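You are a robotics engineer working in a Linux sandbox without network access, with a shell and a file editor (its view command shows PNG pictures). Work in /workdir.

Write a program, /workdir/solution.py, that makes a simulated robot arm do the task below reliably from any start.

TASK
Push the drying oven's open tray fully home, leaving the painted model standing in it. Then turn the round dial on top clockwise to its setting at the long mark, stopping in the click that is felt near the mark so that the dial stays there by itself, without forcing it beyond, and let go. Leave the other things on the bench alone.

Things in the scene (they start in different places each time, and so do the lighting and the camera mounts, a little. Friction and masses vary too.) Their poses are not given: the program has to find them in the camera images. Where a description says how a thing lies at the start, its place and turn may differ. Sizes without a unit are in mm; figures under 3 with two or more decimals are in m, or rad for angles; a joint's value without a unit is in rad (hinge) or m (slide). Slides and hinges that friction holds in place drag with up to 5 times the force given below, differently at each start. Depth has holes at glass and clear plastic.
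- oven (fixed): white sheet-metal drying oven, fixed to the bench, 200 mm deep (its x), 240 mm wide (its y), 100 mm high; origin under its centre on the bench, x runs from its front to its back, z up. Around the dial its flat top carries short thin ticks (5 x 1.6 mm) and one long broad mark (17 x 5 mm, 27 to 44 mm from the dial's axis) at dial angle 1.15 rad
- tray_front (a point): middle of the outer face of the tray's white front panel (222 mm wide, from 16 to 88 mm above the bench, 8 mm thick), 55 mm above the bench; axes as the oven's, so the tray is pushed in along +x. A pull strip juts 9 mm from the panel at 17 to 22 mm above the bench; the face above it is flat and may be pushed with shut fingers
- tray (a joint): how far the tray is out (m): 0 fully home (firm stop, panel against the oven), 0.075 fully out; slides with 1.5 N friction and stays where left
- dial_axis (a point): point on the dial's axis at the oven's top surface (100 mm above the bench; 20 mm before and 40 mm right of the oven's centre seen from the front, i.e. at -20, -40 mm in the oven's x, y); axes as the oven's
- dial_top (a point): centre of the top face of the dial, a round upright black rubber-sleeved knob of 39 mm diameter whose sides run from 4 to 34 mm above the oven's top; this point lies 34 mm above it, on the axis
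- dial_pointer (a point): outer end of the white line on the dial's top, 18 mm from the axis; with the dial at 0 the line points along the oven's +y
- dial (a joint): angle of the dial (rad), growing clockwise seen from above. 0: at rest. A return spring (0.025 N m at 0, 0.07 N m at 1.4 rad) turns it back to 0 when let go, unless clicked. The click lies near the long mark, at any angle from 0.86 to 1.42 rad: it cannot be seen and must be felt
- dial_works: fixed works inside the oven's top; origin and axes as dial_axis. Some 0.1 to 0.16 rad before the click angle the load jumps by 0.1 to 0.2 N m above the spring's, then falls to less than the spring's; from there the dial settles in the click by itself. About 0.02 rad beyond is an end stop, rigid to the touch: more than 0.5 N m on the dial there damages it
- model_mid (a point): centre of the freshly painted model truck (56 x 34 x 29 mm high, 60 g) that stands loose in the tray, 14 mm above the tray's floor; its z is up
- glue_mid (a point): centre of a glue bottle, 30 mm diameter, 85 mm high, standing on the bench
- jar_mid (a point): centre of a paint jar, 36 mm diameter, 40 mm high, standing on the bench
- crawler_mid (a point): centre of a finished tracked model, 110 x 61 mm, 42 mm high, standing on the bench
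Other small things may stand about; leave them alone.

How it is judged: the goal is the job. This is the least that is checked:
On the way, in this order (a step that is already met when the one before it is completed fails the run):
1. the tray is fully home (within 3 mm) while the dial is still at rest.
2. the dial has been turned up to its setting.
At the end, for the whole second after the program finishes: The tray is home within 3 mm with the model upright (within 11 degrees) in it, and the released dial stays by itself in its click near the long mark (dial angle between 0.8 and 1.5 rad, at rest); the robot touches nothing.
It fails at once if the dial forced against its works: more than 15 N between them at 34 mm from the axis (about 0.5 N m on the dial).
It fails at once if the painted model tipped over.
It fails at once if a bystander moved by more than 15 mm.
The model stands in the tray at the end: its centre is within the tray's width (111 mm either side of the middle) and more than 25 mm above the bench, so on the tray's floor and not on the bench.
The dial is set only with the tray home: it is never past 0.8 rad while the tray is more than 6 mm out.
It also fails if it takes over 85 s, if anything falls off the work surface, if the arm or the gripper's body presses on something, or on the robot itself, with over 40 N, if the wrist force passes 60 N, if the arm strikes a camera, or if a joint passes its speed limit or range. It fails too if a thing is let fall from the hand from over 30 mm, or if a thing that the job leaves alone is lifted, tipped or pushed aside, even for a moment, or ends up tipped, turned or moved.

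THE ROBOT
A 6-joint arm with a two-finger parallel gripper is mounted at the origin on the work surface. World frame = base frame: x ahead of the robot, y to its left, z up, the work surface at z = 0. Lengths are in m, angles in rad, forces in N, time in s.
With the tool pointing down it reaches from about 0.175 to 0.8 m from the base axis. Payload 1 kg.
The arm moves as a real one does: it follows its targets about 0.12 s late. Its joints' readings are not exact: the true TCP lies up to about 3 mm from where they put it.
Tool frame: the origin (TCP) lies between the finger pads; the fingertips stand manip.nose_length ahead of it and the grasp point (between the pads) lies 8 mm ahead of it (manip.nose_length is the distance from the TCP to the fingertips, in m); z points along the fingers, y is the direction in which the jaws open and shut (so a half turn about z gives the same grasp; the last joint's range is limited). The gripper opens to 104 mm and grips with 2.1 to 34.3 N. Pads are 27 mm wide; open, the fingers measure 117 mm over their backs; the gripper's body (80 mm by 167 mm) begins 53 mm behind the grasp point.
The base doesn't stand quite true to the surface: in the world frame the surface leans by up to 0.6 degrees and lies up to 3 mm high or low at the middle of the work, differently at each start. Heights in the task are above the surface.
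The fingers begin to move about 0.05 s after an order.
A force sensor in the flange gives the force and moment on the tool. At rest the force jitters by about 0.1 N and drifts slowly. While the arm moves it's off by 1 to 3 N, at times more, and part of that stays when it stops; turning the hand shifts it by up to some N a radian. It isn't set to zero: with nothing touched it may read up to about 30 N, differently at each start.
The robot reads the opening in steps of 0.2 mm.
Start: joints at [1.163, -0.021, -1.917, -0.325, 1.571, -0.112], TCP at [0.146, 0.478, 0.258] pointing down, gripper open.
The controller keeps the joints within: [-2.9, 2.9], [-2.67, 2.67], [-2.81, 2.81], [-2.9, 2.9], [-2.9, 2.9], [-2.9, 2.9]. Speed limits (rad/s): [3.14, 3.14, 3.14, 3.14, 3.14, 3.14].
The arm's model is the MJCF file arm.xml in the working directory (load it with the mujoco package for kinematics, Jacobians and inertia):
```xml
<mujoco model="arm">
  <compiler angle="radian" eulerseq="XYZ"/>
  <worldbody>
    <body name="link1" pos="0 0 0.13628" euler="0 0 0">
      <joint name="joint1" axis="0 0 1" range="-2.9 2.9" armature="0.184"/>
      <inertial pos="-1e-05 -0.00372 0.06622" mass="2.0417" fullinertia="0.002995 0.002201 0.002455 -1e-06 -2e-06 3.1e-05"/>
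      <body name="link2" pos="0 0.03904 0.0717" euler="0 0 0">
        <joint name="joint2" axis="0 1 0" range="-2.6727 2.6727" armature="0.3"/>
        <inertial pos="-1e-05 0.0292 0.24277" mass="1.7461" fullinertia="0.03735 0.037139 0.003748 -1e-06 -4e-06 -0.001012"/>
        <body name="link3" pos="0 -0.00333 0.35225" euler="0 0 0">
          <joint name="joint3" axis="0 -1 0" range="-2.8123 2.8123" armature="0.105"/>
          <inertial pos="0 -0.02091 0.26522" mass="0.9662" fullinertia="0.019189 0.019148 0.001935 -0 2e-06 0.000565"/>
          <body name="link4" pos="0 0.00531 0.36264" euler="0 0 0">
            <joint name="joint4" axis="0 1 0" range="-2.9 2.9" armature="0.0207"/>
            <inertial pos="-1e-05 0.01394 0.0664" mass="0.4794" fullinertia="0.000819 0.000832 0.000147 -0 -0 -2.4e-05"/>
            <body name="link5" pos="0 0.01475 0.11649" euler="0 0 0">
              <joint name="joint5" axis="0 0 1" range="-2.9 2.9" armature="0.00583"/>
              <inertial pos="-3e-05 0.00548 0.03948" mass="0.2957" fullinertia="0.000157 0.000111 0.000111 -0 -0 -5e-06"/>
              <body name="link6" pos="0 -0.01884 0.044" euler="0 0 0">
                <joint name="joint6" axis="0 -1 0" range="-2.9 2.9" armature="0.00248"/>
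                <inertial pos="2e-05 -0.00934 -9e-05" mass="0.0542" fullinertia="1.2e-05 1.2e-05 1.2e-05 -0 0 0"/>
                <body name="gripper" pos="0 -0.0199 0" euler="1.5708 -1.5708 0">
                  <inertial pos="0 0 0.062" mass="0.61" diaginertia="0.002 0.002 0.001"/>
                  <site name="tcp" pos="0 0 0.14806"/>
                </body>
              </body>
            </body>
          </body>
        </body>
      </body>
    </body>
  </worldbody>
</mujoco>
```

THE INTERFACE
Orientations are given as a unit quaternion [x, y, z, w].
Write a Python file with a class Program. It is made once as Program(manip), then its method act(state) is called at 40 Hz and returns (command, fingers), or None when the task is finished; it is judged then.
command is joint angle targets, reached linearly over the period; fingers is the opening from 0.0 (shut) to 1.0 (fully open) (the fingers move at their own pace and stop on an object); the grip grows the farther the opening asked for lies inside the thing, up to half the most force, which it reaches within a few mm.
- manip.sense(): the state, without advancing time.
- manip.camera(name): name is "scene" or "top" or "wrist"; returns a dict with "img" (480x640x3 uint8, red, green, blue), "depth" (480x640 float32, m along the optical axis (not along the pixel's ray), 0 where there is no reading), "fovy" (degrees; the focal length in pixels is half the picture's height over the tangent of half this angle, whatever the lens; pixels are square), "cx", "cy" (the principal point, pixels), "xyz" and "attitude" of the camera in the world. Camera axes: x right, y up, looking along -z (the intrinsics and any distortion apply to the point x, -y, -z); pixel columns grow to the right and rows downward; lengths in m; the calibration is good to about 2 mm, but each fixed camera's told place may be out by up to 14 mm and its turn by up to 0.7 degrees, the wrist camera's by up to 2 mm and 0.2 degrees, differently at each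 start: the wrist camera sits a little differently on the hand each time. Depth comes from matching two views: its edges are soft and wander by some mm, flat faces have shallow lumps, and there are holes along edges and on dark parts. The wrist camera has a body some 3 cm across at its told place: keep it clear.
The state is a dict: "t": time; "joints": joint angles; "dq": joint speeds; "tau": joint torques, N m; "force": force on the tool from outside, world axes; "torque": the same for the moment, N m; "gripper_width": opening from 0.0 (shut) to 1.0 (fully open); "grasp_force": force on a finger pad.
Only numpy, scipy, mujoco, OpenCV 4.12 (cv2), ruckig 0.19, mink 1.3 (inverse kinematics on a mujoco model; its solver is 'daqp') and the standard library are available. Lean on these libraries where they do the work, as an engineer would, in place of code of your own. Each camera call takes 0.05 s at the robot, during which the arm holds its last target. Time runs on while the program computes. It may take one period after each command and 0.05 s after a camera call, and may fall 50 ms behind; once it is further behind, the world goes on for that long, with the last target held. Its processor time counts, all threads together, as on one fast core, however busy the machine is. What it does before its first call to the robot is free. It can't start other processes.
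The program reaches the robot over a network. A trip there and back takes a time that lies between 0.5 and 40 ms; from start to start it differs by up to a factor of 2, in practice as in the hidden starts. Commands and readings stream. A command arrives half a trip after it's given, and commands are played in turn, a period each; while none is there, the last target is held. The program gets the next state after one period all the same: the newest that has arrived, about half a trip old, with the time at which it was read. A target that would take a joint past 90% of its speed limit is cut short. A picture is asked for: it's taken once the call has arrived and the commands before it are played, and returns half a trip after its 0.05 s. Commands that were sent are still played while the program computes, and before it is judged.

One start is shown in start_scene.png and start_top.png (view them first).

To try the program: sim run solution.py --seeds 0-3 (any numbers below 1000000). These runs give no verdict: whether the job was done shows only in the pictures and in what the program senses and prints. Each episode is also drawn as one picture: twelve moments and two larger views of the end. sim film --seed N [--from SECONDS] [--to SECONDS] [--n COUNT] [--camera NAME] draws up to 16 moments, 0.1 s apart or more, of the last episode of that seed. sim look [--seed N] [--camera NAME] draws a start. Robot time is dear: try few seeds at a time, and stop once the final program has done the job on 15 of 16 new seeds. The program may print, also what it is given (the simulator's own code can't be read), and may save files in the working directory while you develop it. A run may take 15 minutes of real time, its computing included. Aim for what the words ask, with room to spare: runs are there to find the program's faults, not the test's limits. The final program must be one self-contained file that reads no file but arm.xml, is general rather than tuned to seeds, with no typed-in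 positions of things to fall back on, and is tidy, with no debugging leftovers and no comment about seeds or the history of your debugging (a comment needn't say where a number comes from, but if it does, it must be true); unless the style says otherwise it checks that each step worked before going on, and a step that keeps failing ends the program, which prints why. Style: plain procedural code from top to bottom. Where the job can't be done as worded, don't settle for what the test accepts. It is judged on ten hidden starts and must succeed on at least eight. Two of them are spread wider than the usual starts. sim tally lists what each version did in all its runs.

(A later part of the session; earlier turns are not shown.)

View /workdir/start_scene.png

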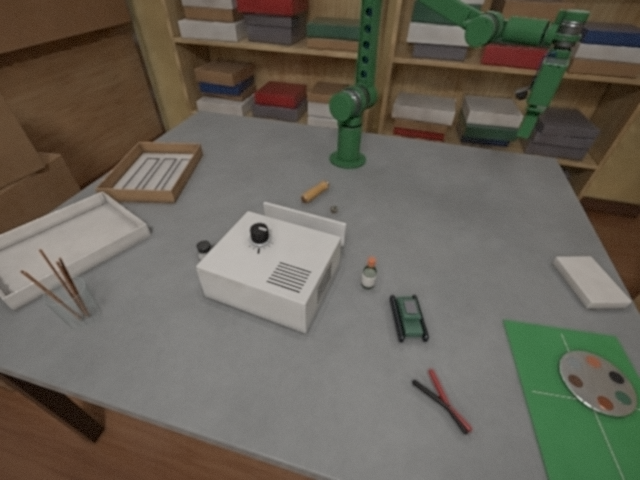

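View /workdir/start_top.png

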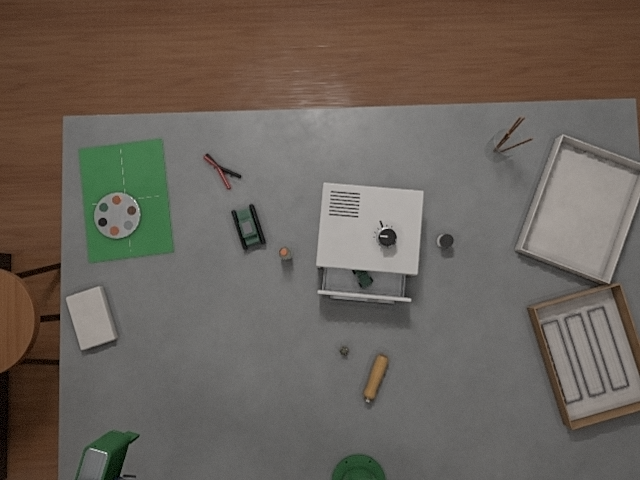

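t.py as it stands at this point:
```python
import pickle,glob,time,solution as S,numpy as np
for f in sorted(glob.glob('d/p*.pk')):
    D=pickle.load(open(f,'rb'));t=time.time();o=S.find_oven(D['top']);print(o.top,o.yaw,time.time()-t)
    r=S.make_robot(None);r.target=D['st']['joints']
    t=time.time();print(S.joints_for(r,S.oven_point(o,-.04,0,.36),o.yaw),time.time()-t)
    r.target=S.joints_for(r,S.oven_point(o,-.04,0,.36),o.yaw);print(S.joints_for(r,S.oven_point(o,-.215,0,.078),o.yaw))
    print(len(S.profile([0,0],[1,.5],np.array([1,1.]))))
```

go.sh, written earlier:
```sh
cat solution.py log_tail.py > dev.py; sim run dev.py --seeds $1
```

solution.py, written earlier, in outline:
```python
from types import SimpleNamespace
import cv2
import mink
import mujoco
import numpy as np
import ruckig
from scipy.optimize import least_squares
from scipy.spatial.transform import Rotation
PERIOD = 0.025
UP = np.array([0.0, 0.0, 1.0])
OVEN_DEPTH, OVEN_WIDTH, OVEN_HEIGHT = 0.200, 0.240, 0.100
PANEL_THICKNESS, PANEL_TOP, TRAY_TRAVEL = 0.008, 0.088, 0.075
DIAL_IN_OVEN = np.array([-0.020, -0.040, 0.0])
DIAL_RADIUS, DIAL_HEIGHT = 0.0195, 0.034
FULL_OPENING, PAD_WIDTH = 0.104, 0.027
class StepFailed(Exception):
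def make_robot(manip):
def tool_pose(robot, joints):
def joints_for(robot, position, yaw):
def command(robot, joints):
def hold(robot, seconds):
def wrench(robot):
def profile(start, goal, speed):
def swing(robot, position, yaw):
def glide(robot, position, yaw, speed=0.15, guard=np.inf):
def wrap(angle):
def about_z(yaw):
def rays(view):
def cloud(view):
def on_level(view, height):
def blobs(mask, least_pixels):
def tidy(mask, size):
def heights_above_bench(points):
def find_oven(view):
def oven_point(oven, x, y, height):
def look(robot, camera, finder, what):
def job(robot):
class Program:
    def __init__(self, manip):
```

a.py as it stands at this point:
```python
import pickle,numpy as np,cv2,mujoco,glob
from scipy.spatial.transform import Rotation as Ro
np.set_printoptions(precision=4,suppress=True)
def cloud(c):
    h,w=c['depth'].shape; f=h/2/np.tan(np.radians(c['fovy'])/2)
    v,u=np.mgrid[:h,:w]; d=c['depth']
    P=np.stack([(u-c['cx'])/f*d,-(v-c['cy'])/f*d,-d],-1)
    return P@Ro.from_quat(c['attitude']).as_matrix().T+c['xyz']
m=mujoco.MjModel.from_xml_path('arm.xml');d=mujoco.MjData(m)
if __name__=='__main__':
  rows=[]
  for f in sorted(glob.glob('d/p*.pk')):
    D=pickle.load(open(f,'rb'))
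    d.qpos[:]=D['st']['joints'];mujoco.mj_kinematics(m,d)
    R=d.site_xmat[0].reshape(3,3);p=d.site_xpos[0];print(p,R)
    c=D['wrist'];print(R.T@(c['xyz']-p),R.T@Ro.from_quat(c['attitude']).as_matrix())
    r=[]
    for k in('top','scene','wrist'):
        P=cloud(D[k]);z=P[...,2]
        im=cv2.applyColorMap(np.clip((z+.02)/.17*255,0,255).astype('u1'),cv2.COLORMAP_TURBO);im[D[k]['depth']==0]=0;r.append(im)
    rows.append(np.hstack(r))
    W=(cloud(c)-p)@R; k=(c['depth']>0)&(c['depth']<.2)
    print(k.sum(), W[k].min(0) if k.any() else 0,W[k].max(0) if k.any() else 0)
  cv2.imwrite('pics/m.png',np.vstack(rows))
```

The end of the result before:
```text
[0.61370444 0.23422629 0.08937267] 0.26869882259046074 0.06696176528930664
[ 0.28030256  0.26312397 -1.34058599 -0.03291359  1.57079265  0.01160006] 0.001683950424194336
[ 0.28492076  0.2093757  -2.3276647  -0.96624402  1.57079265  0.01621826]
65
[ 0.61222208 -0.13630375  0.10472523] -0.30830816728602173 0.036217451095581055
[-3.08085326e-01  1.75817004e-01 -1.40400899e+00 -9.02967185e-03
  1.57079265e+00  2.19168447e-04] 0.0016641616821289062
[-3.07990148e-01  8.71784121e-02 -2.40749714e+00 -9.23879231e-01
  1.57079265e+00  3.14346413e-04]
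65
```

```bash
cd /workdir; sh go.sh 0-1
```

```text
seed 0: ran (26.47 s)
  peaks (forces smoothed over 0.04 s; joint_speed as a share of its limit): {'wrist_N': 18.54, 'joint_speed': 0.48}
  printed:
    [ 0.61055237 -0.13669027  0.10477748] -0.30201525078821767
    [ 0.59899682 -0.13645464  0.1004745 ] -0.2982186483382012
    push -0.11310000000000035 14.30144251997607
    log d/r217876051.pk
seed 1: ran (26.56 s, 0.07 s of it while the program computed)
  peaks (forces smoothed over 0.04 s; joint_speed as a share of its limit): {'wrist_N': 18.43, 'joint_speed': 0.48}
  printed:
    [0.6134733  0.23551635 0.08905142] 0.27608117171118796
    [0.61171383 0.21292816 0.098214  ] 0.2718893228658894
    push -0.11080000000000029 14.95191664642962
    log d/r217874944.pk
seed 0 drawn, picture: /workdir/pics/film_4_0.png
seed 1 drawn, picture: /workdir/pics/film_4_1.png
2 run
```

```bash
cd /workdir; python -c "import matplotlib" ; cat > pl.py <<'E'
import pickle,numpy as np,cv2,solution as S
np.set_printoptions(precision=4,suppress=True,linewidth=160)
def plot(x,ys,title,w=950,h=300):
    im=np.full((h,w,3),255,'u1');ys=[np.asarray(y) for y in ys]
    lo=min(y.min() for y in ys);hi=max(y.max() for y in ys)+1e-9;x=np.asarray(x)
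    X=lambda a:50+(a-x.min())/(np.ptp(x)+1e-9)*(w-60);Y=lambda a:h-20-(a-lo)/(hi-lo)*(h-40)
    for a in np.linspace(lo,hi,6):
        cv2.line(im,(50,int(Y(a))),(w,int(Y(a))),(220,)*3);cv2.putText(im,'%.3g'%a,(0,int(Y(a))),0,.4,(0,0,0))
    for a in np.linspace(x.min(),x.max(),10):
        cv2.line(im,(int(X(a)),20),(int(X(a)),h-20),(220,)*3);cv2.putText(im,'%.4g'%a,(int(X(a))-20,h-5),0,.4,(0,0,0))
    for y,c in zip(ys,[(0,0,255),(0,150,0),(255,0,0),(0,0,0),(200,0,200),(0,160,200)]):
        cv2.polylines(im,[np.c_[X(x),Y(y)].astype('i4')],False,c,1,cv2.LINE_AA)
    cv2.putText(im,title,(60,14),0,.5,(0,0,0));return im
def load(f):
    D=pickle.load(open(f,'rb'));L=D['log'];r=S.make_robot(None)
    for k in L[0][0]: D[k]=np.array([l[0][k] for l in L])
    D['cmd']=np.array([l[1] for l in L]);D['fin']=np.array([l[2] for l in L]);D['name']=np.array([l[3] for l in L])
    a=[S.tool_pose(r,q) for q in D['joints']];D['p']=np.array([x[0] for x in a]);D['yaw']=np.unwrap([x[1] for x in a])
    a=[S.tool_pose(r,q) for q in D['cmd']];D['pc']=np.array([x[0] for x in a]);D['yawc']=np.unwrap([x[1] for x in a])
    return D
E
cat > t.py <<'E'
from pl import *
rows=[];ims=[]
for f in('d/r217876051.pk','d/r217874944.pk'):
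    D=load(f);t=D['t']
    rows.append(np.vstack([plot(t,(D['force']-D['force'][0]).T,'F'),plot(t,(D['torque']-D['torque'][0]).T,'M'),plot(t,np.clip((D['p']-D['pc']).T*1e3,-5,5),'err'),plot(t,[D['tau'][:,5]],'tau6')]))
    v=[x[3]['img'][...,::-1] for x in D['views'][1:]]
    ims+=[np.hstack(v[:3]),np.hstack(v[3:6])]
cv2.imwrite('pics/m.png',np.hstack(rows));cv2.imwrite('pics/n.png',np.vstack(ims))
E
python t.py
```

View /workdir/pics/m.png

View /workdir/pics/n.png

View /workdir/pics/film_4_0.png

```text
Traceback (most recent call last):
  File "<string>", line 1, in <module>
    import matplotlib
ModuleNotFoundError: No module named 'matplotlib'
```

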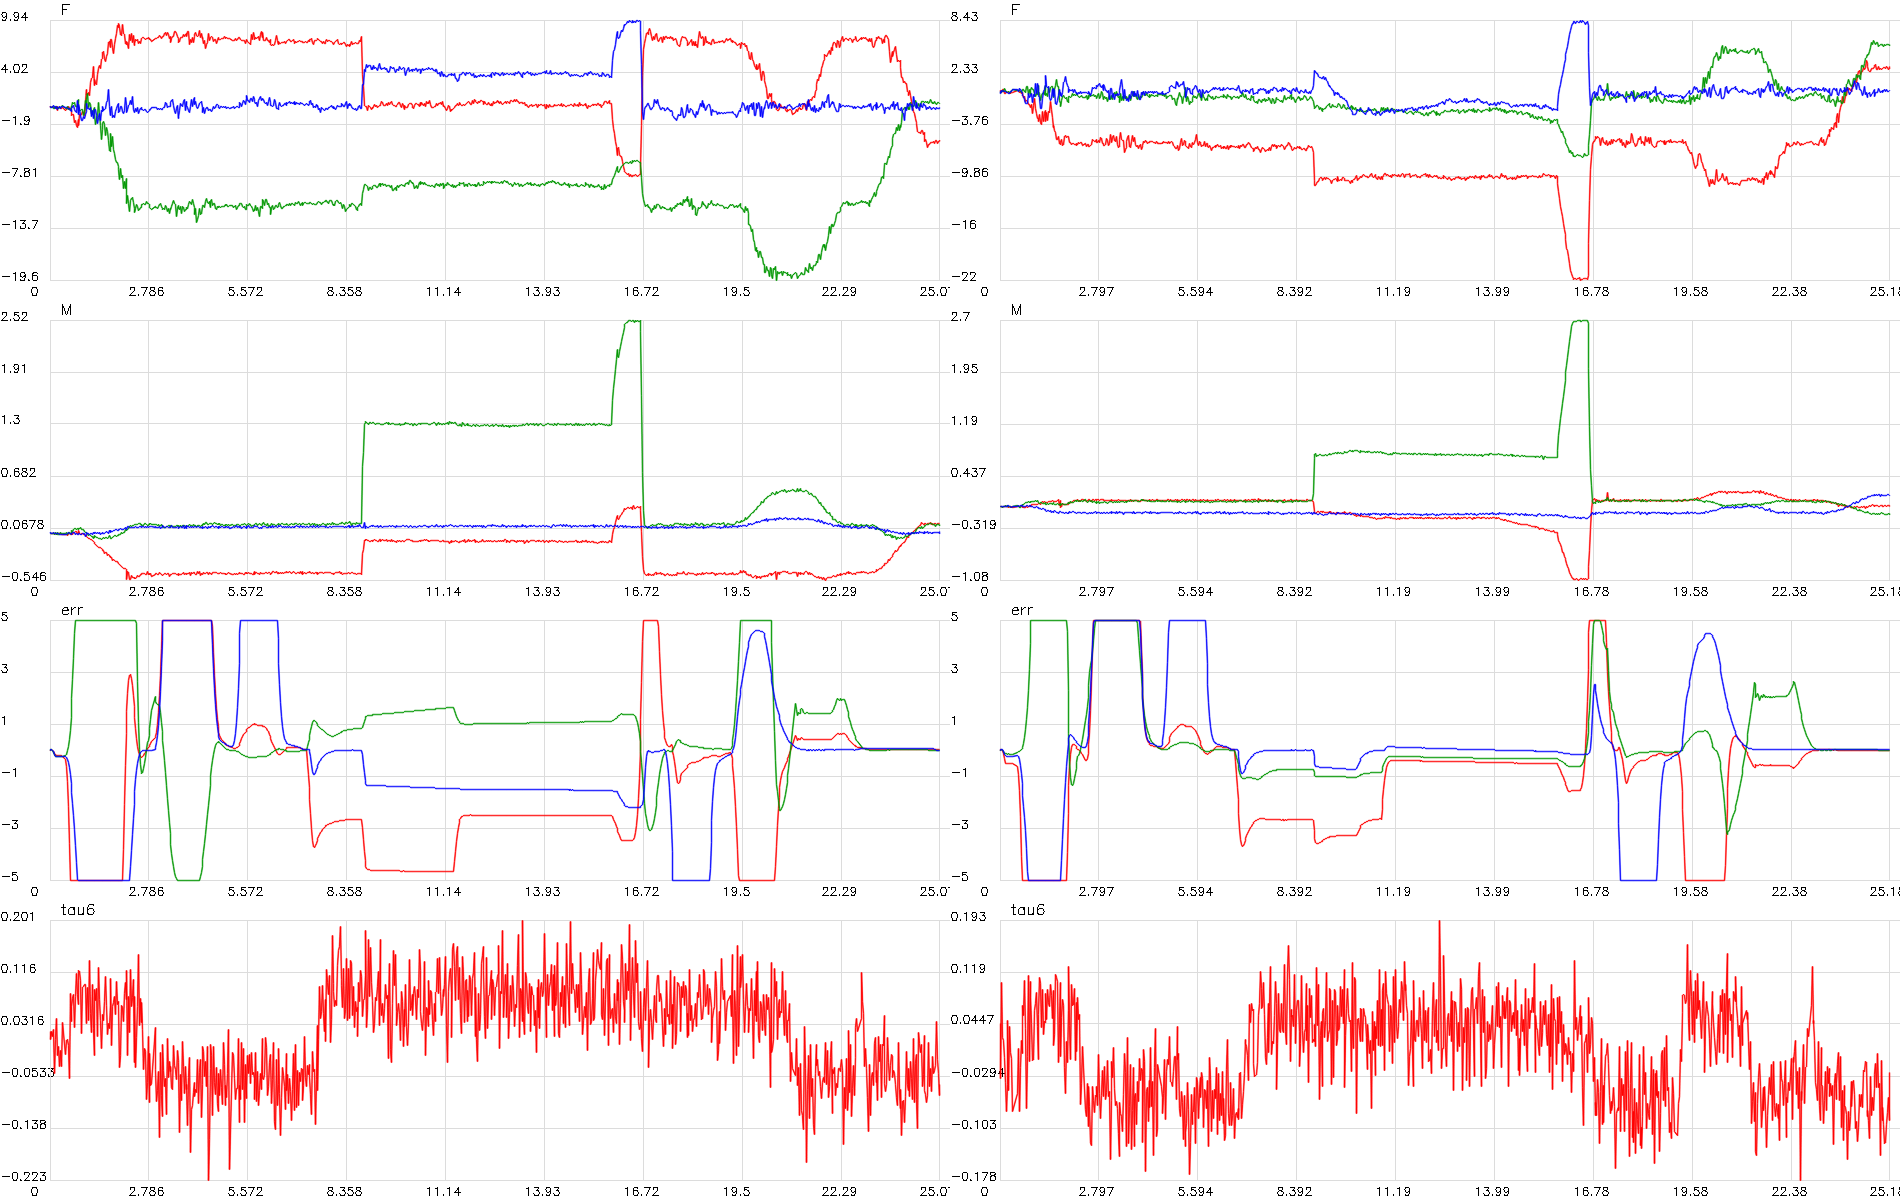

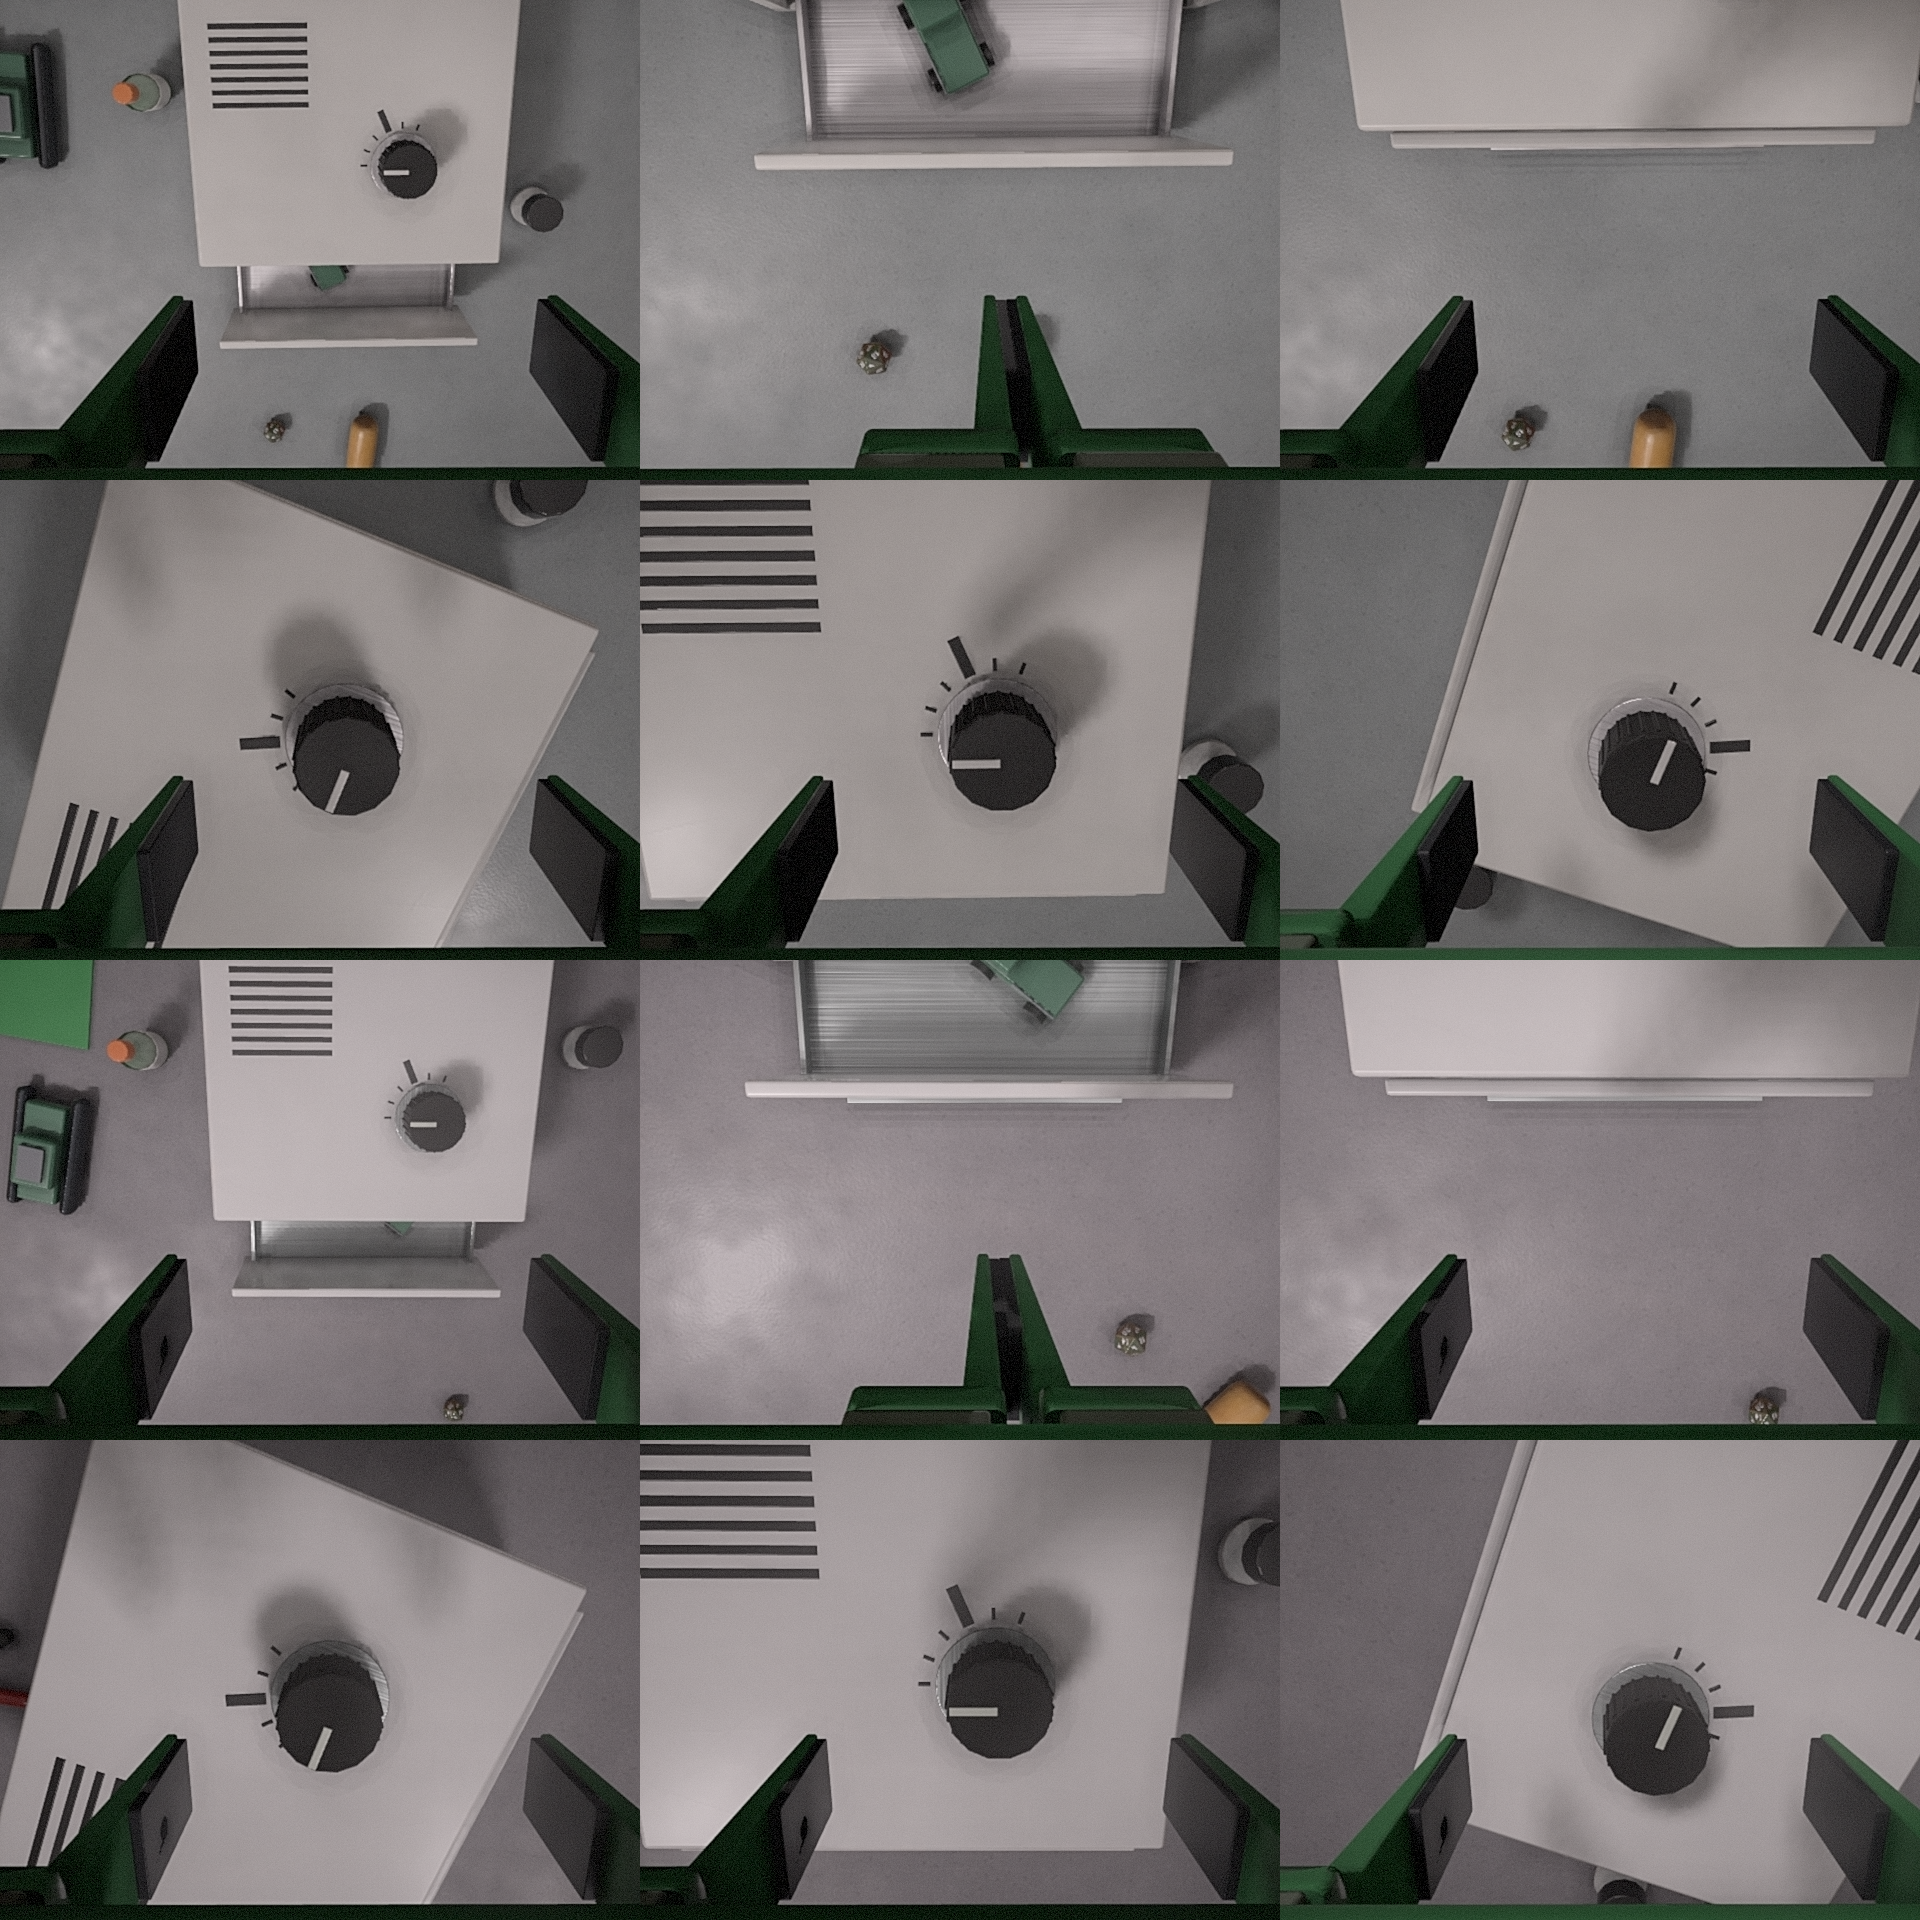

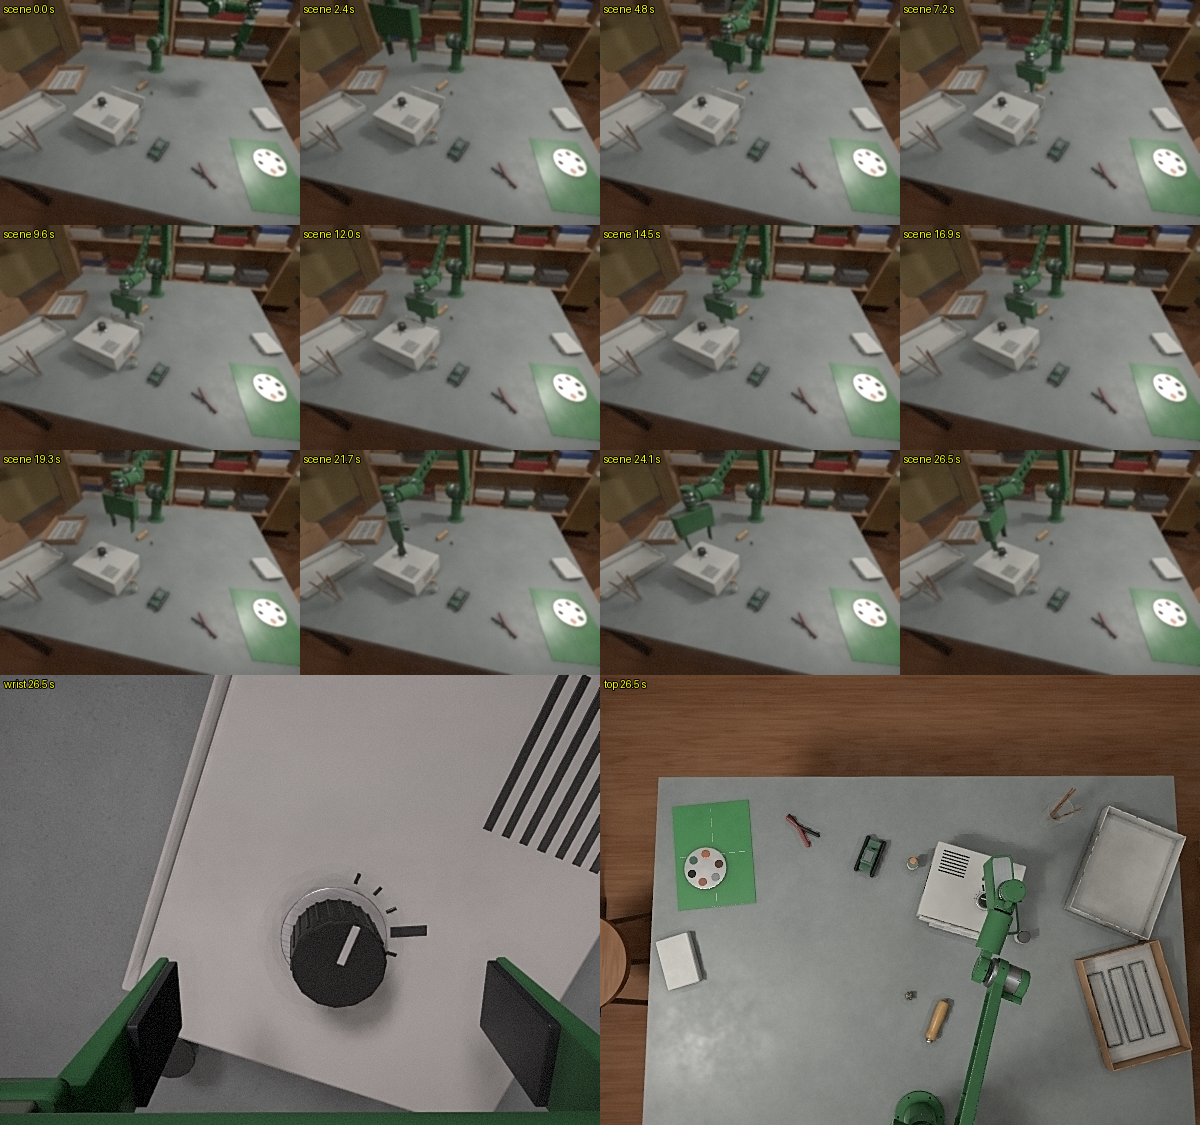

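```bash
cd /workdir; cat > t.py <<'E'
from pl import *
from solution import *
import time
def find_dial(view, guess):
    points = cloud(view)
    away = np.linalg.norm(points[..., :2] - guess[:2], axis=-1)
    level = np.median(points[(away > 0.035) & (away < 0.06), 2])
    print('  top h',np.median(points[(away < 0.012), 2])-level,end=' ')
    flat = on_level(view, level + DIAL_HEIGHT)[..., :2]
    grey = cv2.GaussianBlur(view["img"].mean(axis=2), (0, 0), 1.0)
    away = np.linalg.norm(flat - guess[:2], axis=-1)
    dark, light = np.median(grey[away < 0.012]), np.median(grey[(away > 0.028) & (away < 0.038)])
    mask = (grey < (dark + light) / 2) & (away < 0.034)
    outline = max(cv2.findContours(mask.astype(np.uint8), cv2.RETR_EXTERNAL, cv2.CHAIN_APPROX_NONE)[0], key=cv2.contourArea)[:, 0]
    rim = flat[outline[:, 1], outline[:, 0]]
    c=guess[:2]
    for _ in range(2):
        r = rim[(rim - c) @ (c - view["xyz"][:2]) > 0]
        fit = least_squares(lambda p: np.linalg.norm(r - p[:2], axis=1) - p[2], [*c,DIAL_RADIUS], loss="cauchy", f_scale=0.0005)
        c=fit.x[:2]
    off=flat-c; d=np.linalg.norm(off,axis=-1)
    line=off[(d>.006)&(d<.016)&(grey>(dark+light)/2)]
    m=line.mean(0)
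    return fit.x,level,np.median(abs(fit.fun)),np.arctan2(m[1],m[0])-np.pi/2,len(line),dark,light
rows=[]
for f in('d/r217876051.pk','d/r217874944.pk'):
    D=load(f);t=D['t'];o=find_oven(D['views'][1][3]);g=oven_point(o,-.02,-.04,.1);print(g,o.yaw)
    for v in D['views'][4:]:
        t0=time.time();print(find_dial(v[3],g),time.time()-t0)
    pr=[]
    for i in (1,2,3):
        P=(cloud(D['views'][i][3])-o.top)@o.axes;P=P[np.abs(P[...,1])<.08];P=P[(P[:,0]>-.2)&(P[:,0]<-.08)&(P[:,2]<.02)]
        xs=np.arange(-.2,-.08,.001);pr.append([np.percentile(P[abs(P[:,0]-x)<.0005,2],50)+.1 if (abs(P[:,0]-x)<.0005).sum()>20 else -.01 for x in xs])
    k=t>t[-1]-5
    Ft=np.array([about_z(-y)@f for y,f in zip(D['yaw'],D['force'])]);Mt=np.array([about_z(-y)@f for y,f in zip(D['yaw'],D['torque'])])
    rows.append(np.vstack([plot(xs,pr,'prof'),plot(D['yaw'][k],[D['torque'][k,2]],'Mz'),plot(t,(Ft-Ft[0]).T,'Ft'),plot(t[k],(Mt[k]-Mt[k][0]).T,'Mt')]))
cv2.imwrite('pics/m.png',np.hstack(rows))
E
python t.py
```

View /workdir/pics/m.png

```text
[ 0.5681 -0.1688  0.1005] -0.2982186483382012
  top h 0.03343195868107714 (array([ 0.5724, -0.1718,  0.0189]), np.float64(0.10131792354732706), np.float64(0.00028255215066950654), np.float64(-0.25115757108776005), 216, np.float64(45.03030218947001), np.float64(145.1912681349392)) 0.08352899551391602
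  top h 0.03336371466918572 (array([ 0.5733, -0.1722,  0.0188]), np.float64(0.10142798429134817), np.float64(0.00010496856852539038), np.float64(-0.22940961443359198), 245, np.float64(39.22371109125814), np.float64(148.66111398387187)) 0.07077145576477051
  top h 0.03311832441955029 (array([ 0.5742, -0.1709,  0.0188]), np.float64(0.10163665400977034), np.float64(0.00012524903405153331), np.float64(-0.29690425591820424), 237, np.float64(35.73802620425223), np.float64(147.54196343357415)) 0.08992719650268555
[0.6032 0.169  0.0982] 0.2718893228658894
  top h 0.03291756973708089 (array([0.6146, 0.1698, 0.0188]), np.float64(0.09957170208158413), np.float64(0.00025403613502066394), np.float64(0.3017309857120718), 217, np.float64(46.48827100922869), np.float64(158.97924097132037)) 0.10037708282470703
  top h 0.03293798195392464 (array([0.6136, 0.1714, 0.0186]), np.float64(0.099540777310865), np.float64(0.00012323641314844827), np.float64(0.3340338731967267), 226, np.float64(45.347147995117574), np.float64(157.84787367558476)) 0.0821225643157959
  top h 0.032449801435332146 (array([0.6134, 0.1694, 0.0181]), np.float64(0.09985370618473129), np.float64(0.0007412792090703904), np.float64(0.3716664158093774), 234, np.float64(44.333009900453554), np.float64(155.2765006205668)) 0.08423852920532227
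```

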